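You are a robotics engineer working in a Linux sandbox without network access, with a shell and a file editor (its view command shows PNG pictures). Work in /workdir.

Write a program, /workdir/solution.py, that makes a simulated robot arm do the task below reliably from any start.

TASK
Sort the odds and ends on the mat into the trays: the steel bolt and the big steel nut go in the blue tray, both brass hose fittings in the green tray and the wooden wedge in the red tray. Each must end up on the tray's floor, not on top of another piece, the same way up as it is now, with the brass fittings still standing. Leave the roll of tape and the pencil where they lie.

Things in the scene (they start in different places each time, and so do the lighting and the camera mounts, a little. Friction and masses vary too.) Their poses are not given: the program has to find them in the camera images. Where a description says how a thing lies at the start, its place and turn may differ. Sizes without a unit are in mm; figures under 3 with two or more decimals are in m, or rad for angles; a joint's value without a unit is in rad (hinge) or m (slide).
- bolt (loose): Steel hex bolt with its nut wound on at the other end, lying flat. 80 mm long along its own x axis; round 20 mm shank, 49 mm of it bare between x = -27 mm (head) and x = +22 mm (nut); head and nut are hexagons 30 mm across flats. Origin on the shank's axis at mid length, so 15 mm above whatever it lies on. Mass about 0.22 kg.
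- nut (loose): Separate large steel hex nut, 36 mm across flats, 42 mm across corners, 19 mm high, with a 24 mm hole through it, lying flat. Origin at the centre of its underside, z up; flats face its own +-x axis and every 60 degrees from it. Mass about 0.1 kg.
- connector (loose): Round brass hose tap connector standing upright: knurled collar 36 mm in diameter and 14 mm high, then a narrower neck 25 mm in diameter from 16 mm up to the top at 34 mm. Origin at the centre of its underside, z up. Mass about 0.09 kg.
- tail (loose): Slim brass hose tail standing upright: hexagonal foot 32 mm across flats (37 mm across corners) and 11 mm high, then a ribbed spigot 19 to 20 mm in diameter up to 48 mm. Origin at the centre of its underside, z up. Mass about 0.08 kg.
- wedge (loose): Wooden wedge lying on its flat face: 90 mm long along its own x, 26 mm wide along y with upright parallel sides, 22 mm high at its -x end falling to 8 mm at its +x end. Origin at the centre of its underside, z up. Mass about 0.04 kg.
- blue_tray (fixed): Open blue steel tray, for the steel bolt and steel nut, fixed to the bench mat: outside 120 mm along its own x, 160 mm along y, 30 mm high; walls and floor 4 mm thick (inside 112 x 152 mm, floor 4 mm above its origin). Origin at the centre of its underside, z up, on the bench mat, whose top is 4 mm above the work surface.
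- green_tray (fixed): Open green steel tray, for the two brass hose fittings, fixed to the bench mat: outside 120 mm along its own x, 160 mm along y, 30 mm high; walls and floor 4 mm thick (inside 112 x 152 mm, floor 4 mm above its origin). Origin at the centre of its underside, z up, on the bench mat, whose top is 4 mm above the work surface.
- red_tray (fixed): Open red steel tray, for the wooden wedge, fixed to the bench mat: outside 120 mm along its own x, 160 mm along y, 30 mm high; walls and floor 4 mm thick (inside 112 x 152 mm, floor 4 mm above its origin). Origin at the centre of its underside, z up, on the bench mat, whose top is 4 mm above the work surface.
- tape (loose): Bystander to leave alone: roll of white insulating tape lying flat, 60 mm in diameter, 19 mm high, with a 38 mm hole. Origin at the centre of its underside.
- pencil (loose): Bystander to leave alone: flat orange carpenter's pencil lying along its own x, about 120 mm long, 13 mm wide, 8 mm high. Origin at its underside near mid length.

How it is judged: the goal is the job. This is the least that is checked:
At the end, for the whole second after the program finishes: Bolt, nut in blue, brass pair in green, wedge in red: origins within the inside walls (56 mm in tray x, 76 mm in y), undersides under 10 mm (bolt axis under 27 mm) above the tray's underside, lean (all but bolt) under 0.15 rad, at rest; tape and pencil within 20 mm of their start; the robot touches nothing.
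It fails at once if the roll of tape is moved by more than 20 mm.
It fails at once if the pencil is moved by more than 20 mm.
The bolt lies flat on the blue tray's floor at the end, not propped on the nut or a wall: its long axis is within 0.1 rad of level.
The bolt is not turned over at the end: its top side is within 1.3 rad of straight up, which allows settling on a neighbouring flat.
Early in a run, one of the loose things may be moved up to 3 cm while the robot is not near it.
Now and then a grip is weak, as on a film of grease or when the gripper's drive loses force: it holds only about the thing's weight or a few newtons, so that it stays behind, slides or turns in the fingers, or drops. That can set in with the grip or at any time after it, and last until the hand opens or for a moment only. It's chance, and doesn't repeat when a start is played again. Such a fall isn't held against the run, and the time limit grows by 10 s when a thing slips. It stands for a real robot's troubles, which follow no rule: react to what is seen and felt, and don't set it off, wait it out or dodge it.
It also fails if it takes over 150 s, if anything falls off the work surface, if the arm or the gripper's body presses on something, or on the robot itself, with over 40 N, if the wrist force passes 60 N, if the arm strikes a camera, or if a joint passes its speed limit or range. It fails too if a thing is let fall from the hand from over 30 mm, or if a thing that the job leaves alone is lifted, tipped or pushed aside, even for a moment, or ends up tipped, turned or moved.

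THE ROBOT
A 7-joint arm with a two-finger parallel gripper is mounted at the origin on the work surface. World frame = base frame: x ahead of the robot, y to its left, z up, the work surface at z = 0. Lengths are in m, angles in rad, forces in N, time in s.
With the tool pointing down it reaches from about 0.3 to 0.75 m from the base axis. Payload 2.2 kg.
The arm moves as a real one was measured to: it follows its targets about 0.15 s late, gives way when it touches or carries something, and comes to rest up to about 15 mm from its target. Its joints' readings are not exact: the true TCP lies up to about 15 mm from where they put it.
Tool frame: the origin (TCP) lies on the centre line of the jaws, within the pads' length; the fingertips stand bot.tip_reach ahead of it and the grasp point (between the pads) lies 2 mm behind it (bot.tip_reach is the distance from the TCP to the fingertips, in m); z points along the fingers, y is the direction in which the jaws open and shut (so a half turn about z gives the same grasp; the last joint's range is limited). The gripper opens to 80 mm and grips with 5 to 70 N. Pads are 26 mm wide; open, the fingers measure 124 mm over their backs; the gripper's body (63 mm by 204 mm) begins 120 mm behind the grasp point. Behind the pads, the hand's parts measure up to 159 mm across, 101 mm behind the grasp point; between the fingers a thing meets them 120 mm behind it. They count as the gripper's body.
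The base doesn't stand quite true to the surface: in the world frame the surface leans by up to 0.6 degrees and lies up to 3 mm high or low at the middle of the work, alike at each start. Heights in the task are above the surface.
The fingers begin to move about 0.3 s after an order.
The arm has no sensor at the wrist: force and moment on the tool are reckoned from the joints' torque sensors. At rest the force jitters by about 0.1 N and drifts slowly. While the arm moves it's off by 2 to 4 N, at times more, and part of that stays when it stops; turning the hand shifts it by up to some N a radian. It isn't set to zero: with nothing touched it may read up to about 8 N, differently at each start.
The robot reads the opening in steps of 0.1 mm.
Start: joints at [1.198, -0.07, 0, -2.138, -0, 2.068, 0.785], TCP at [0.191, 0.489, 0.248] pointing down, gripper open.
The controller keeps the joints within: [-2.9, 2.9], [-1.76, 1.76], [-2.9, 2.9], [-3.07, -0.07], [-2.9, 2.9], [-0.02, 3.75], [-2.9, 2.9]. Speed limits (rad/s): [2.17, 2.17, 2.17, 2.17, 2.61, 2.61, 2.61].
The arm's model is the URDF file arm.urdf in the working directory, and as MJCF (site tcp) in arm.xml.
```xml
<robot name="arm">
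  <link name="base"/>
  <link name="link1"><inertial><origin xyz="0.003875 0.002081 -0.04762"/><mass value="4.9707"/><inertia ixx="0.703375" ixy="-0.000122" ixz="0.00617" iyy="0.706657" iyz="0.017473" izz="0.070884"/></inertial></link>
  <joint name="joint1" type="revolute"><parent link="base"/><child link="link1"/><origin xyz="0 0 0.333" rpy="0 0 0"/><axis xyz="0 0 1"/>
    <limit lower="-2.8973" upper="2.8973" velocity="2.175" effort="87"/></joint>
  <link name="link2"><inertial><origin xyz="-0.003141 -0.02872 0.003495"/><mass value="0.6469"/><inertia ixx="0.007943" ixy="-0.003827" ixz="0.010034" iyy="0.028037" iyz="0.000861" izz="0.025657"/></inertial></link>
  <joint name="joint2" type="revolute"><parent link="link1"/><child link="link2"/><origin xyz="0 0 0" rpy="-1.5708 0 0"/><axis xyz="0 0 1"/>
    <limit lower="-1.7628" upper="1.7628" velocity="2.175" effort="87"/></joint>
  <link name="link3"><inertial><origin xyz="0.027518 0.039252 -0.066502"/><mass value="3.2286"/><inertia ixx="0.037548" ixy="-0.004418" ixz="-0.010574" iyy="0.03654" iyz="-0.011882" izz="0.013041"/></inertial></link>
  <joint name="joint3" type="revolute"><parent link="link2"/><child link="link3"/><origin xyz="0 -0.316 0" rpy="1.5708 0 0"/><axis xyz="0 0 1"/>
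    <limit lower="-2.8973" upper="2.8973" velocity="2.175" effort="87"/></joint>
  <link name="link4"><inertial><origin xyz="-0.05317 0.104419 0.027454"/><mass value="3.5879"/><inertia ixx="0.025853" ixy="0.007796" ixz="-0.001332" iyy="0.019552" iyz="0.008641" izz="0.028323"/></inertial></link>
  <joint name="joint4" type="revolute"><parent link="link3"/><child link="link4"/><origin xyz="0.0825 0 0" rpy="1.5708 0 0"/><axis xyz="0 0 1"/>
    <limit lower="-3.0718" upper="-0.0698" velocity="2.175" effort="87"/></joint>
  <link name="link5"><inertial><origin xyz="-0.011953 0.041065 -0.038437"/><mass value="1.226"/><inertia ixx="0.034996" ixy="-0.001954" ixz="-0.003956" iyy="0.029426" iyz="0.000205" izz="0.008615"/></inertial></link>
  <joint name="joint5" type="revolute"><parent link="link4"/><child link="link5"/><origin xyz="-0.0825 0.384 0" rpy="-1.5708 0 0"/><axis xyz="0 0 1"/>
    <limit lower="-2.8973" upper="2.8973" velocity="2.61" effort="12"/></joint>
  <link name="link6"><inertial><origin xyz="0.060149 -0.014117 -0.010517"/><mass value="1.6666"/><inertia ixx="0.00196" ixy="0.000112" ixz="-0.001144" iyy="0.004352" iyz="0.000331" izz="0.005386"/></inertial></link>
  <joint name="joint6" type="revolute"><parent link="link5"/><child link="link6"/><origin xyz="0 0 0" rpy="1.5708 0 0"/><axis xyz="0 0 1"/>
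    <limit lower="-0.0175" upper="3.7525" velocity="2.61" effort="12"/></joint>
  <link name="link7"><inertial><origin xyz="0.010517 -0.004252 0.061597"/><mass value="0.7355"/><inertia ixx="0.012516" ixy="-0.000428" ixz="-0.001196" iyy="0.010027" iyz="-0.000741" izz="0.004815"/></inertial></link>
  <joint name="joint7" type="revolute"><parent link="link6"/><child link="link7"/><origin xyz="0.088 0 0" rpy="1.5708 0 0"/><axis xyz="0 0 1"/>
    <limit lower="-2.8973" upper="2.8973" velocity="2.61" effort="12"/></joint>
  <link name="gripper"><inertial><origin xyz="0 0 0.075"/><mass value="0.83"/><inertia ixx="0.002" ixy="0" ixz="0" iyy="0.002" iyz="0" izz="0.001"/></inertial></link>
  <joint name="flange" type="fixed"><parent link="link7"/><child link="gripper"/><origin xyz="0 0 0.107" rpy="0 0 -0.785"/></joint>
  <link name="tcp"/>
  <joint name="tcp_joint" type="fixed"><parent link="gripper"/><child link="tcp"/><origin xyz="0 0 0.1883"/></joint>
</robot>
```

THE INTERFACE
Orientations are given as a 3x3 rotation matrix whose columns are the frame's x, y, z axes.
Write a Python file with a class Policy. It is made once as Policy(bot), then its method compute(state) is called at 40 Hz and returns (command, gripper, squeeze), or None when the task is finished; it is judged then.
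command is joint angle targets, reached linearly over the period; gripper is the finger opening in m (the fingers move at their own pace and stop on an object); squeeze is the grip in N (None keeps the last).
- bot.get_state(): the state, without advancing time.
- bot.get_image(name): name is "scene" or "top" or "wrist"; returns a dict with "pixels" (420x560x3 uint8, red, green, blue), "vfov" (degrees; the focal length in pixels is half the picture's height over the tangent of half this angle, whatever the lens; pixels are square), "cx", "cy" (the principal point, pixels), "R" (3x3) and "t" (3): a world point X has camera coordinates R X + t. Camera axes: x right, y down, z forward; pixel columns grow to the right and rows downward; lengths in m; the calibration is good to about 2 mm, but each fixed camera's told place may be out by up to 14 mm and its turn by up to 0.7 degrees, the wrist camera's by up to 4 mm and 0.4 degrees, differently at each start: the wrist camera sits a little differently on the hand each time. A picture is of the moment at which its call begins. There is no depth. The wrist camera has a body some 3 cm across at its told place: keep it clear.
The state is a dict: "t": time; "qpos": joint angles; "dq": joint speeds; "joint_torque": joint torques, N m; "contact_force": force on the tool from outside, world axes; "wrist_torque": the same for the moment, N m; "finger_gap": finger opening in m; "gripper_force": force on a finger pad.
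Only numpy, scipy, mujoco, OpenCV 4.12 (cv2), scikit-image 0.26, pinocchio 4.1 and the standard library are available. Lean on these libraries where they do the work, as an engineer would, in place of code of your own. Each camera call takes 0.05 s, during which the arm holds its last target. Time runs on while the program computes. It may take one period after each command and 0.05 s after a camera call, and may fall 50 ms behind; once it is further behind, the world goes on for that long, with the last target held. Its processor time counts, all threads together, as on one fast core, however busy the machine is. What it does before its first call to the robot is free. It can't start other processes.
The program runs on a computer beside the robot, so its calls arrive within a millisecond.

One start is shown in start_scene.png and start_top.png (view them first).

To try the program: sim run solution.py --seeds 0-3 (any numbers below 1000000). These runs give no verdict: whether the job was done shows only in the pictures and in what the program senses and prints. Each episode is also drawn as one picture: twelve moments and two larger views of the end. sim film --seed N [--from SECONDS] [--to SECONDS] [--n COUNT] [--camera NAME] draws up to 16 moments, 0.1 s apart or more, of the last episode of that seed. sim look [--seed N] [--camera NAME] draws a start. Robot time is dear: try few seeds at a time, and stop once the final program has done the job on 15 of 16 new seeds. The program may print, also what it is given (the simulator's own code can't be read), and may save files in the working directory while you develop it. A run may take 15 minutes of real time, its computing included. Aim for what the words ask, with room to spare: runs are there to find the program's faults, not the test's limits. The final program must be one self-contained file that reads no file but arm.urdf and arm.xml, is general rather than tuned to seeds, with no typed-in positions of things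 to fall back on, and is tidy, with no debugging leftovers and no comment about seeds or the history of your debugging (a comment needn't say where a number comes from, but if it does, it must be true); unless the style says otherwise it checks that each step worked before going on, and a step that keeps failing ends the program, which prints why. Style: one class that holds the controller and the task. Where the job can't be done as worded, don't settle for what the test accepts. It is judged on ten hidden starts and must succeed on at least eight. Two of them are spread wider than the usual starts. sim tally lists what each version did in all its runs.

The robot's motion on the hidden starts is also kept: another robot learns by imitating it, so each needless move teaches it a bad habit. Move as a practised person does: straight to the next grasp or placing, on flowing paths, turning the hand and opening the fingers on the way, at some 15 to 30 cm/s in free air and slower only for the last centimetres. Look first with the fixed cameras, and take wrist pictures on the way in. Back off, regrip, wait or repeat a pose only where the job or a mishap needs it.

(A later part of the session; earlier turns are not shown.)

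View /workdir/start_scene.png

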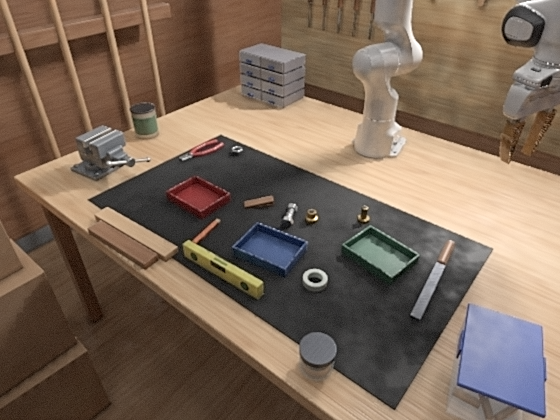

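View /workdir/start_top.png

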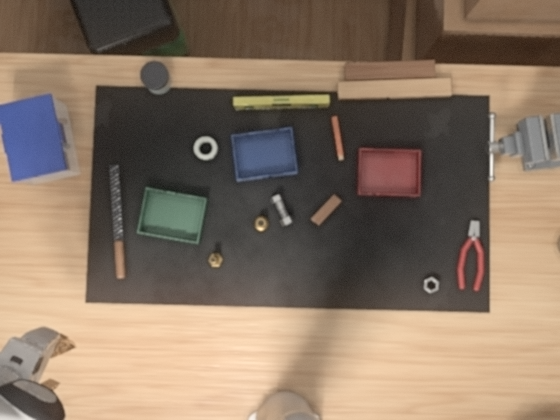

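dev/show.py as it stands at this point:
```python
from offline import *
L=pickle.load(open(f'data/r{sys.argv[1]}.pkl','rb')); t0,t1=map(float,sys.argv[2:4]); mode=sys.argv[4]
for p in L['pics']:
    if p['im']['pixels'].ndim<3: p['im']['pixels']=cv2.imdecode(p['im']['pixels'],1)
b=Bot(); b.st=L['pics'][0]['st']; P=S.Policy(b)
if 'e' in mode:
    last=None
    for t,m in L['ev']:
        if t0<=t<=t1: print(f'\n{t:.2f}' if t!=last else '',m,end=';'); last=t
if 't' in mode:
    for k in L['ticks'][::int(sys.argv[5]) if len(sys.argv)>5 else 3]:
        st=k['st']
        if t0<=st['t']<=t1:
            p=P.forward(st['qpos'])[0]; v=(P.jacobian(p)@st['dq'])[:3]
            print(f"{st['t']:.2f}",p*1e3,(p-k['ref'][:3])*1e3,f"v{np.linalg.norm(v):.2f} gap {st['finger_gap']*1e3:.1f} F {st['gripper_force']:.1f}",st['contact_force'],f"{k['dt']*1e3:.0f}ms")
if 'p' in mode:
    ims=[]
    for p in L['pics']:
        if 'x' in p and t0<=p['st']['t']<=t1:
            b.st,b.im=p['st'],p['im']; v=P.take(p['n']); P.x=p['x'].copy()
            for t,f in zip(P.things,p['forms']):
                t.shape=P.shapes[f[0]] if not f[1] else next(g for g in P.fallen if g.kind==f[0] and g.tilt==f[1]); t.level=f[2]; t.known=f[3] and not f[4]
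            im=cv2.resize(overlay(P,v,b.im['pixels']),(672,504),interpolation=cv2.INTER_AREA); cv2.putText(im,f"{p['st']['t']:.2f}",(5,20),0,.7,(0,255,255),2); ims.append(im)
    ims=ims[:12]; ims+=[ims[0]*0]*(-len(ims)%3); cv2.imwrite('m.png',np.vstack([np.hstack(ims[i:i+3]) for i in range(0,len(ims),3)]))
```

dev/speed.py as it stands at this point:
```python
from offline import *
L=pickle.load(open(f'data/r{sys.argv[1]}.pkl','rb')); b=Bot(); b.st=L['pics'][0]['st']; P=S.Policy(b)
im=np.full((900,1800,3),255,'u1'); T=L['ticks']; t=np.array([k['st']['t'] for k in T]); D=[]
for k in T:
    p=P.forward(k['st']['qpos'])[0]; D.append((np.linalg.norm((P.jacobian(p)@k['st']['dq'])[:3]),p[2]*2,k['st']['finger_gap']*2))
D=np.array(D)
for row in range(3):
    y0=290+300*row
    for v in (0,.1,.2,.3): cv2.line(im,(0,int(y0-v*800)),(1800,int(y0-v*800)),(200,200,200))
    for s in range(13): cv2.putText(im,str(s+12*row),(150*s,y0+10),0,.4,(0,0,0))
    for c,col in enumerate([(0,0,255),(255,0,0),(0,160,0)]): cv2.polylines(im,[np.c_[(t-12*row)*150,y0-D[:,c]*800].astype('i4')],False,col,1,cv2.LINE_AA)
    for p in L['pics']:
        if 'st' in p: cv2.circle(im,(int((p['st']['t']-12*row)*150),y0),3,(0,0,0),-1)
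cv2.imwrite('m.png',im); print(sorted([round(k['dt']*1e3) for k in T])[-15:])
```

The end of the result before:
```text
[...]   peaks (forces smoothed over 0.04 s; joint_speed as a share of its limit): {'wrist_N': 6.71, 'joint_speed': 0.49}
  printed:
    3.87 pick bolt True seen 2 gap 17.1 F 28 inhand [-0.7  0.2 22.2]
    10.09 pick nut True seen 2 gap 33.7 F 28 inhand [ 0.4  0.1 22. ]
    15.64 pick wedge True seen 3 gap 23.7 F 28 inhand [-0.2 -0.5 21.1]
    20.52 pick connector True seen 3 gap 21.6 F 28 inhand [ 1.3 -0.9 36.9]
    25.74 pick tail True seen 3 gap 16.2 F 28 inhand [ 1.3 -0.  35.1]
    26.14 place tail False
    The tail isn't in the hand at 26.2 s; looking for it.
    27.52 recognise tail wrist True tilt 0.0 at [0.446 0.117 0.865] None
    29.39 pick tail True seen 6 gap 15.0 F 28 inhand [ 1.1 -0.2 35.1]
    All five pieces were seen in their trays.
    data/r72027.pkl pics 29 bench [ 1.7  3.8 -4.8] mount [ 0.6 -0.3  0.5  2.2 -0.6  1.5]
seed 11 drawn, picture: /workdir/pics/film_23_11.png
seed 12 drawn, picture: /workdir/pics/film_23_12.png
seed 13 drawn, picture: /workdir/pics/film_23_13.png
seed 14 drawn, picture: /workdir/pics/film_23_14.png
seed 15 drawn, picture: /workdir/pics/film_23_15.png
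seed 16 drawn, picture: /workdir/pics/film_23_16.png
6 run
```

```bash
cd /workdir; cat > dev/ends.py <<'E'
import sys,cv2,glob,numpy as np,os
a=[]
for s in range(int(sys.argv[1]),int(sys.argv[2])+1):
    f=max(glob.glob(f'pics/film_*_{s}.png'),key=os.path.getmtime); im=cv2.imread(f); t=im[675:,600:]
    sc=cv2.resize(im[450:675,900:][50:200,20:280],None,fx=2,fy=2,interpolation=cv2.INTER_CUBIC)
    x=np.hstack([t[60:360,80:540],sc]); cv2.putText(x,str(s),(5,25),0,.9,(0,0,255),2); a.append(x)
a+=[a[0]*0]*(len(a)%2); cv2.imwrite('m2.png',np.vstack([np.hstack(a[i:i+2]) for i in range(0,len(a),2)]))
E
python dev/ends.py 11 16; python dev/show.py 65415 0 26 e | cut -c1-260; python dev/speed.py 65415
```

View /workdir/m2.png

View /workdir/m.png

```text

0.00 search blue 0.82; fit blue 0.66/2; search green 0.91; fit green 0.56/1; search red 0.89; fit red 0.52/0; search tape 0.77; fit tape 0.52/0; search pencil 0.75; fit pencil 0.65/0; search wedge 0.82; fit wedge 0.72/0; search nut 0.74; fit nut 0.59/1; search
1.26 fit finger 0.08/1; fit finger 0.63/2; fit red 0.15/1; fit red 0.16/1; search tail 0.58;
1.33 fit tail 0.20/0; fit tail 0.23/0; fit tail 0.19/0; fit connector 0.38/0; search bolt 0.62;
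1.36 fit bolt 0.31/0; fit bolt 0.36/0;
1.38 steer [ 15. -15. -59.   1.  -0.   0.   0.];
1.86 fit finger 0.34/14; fit finger 0.51/1; fit blue 0.09/1; fit blue 0.12/0; fit red 0.19/3; fit red 0.20/3; search connector 0.64;
1.93 fit connector 0.28/0; fit tail 0.22/0; fit tail 0.26/0; fit tail 0.25/1;
1.96 steer [  0.  -0. -59.   0.  -0.   0.   0.];
2.33 fit finger 0.43/21; fit finger 0.49/0; fit blue 0.19/5; fit blue 0.18/5; search connector 0.49;
2.41 fit connector 0.42/0; fit tail 0.28/0; fit tail 0.22/0; fit tail 0.26/0;
2.43 steer [-10.   2. -57.  -1.  -0.   0.   0.];
2.73 fit finger 0.29/17; fit finger 0.48/0; fit blue 0.24/5; fit blue 0.22/3; search connector 0.59;
2.81 fit connector 0.52/0; fit tail 0.27/0; fit tail 0.33/0; fit tail 0.32/0;
2.83 steer [-2.  2.  1.  0. -0.  0.  0.];
3.76 pick connector True seen 3 gap 21.7 F 28 inhand [-0.   0.7 37.5];   placing room 18 spot (0, -0.036) cost 1.0;
5.48 fit green 0.53/7;
5.56 steer [  2. -17. -42.  -2.   0.   0.   0.];
6.76   touch 1.7 above goal;
7.16 place connector True;
7.63 fit finger 0.12/7; fit finger 0.68/0; fit green 0.69/24; search tail 0.68;
7.71 fit tail 0.37/1; fit tail 0.38/1; fit tail 0.35/1;
7.73 steer [ -6.   4. -57.  13.  -0.   0.   0.];
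7.86 fit finger 0.13/3; fit finger 0.43/0; fit green 0.69/2; search connector 0.76;
7.93 fit connector 0.25/0;
7.96 steer [ -0.   1. -58.   1.  -0.   0.   0.];
8.08 fit finger 0.15/4; fit finger 0.60/0; fit green 0.45/1; search connector 0.71;
8.16 fit connector 0.24/0;
8.18 steer [  0.   0. -59.   1.  -0.   0.   0.];
8.31 fit green 0.52/2; search tail 0.75;
8.38 fit tail 0.46/6; fit tail 0.37/5; fit tail 0.25/4;
8.41 steer [  3.  -0. -59.  -0.  -0.   0.   0.];
8.68 fit green 0.60/2; search tail 0.69;
8.76 fit tail 0.58/2; fit tail 0.53/2; fit tail 0.39/1;
8.78 steer [ 1.  1. -0.  2. -0.  0.  0.];
9.73 pick tail True seen 3 gap 16.1 F 28 inhand [ 0.   0.1 35.2];   placing room 18 spot (0, 0.036) cost 0.5;
10.18 fit green 0.36/0; fit green 0.21/3;
10.26 steer [  0.  -0. -56.  -0.   0.   0.   0.];
11.61   touch 4.7 above goal;
12.01 place tail True;
13.08 fit green 0.87/1; search connector 0.66;
13.16 fit connector 0.49/2;
13.68 fit green 0.46/2; search tail 0.53;
13.76 fit tail 0.29/1; fit tail 0.19/0; fit tail 0.23/1;
13.78 steer [ -1.  -1. -71.   0.  -0.   0.   0.];
13.91 fit green 0.57/3; search tail 0.79;
13.98 fit tail 0.23/2; fit tail 0.22/1; fit tail 0.23/1;
14.01 steer [ -1.  -1. -71.   0.  -0.   0.   0.];
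14.31 fit green 0.30/4; fit green 0.33/4; search wedge 0.53;
14.38 fit wedge 0.24/0; fit wedge 0.33/0;
14.41 steer [  0.   0. -70.  -0.  -0.   0.   0.];
14.53 fit green 0.24/0; fit green 0.44/15; search wedge 0.86;
14.61 fit wedge 0.40/1; fit wedge 0.40/1;
14.63 steer [ -1.   1. -73.   3.  -0.   0.   0.];
14.93 search wedge 0.82;
15.01 fit wedge 0.62/2; fit wedge 0.72/0;
15.03 steer [  1.   0.   0. -14.   0.   0.   0.];
16.06 pick wedge True seen 2 gap 23.7 F 28 inhand [-0.8 -0.2 21.3];   placing room 20 spot (0, 0) cost 1.6;
18.81 fit blue 0.43/6; fit red 0.75/7;
18.88 steer [  9.  -2. -43.   1.   0.   0.   0.];
20.23   touch 2.6 above goal;
20.63 place wedge True;
23.91 fit green 0.79/1; search tail 0.78;
23.98 fit tail 0.48/3; fit tail 0.32/2; fit tail 0.47/3;
24.61 fit green 0.16/1; fit green 0.31/9; search nut 0.80;
24.68 fit nut 0.24/1; fit nut 0.18/0; fit nut 0.23/0;
24.71 steer [ -0.  -0. -74.   0.  -0.   0.   0.];
24.83 fit green 0.32/1; fit green 0.29/1; search nut 0.80;
24.91 fit nut 0.38/0; fit nut 0.25/1; fit nut 0.24/0;
24.93 steer [-10. -25. -74. -73.  -0.   0.   0.];
25.23 fit green 0.42/1; search nut 0.78;
25.31 fit nut 0.22/3; fit nut 0.22/3; fit nut 0.19/3;
25.33 steer [  0.   1. -74.   1.  -0.   0.   0.];
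25.46 fit green 0.26/1; fit green 0.29/2; search nut 0.86;
25.53 fit nut 0.48/3; fit nut 0.31/4; fit nut 0.39/5;
25.56 steer [ -1.   2. -73.  20.  -0.   0.   0.];
25.86 fit green 0.75/2; search nut 0.84;
25.93 fit nut 0.56/0; fit nut 0.58/4; fit nut 0.51/3;
25.96 steer [  0.   0.  -0. -42.  -0.   0.   0.];
[17, 18, 18, 19, 19, 19, 21, 21, 22, 23, 24, 27, 30, 120, 350]
```

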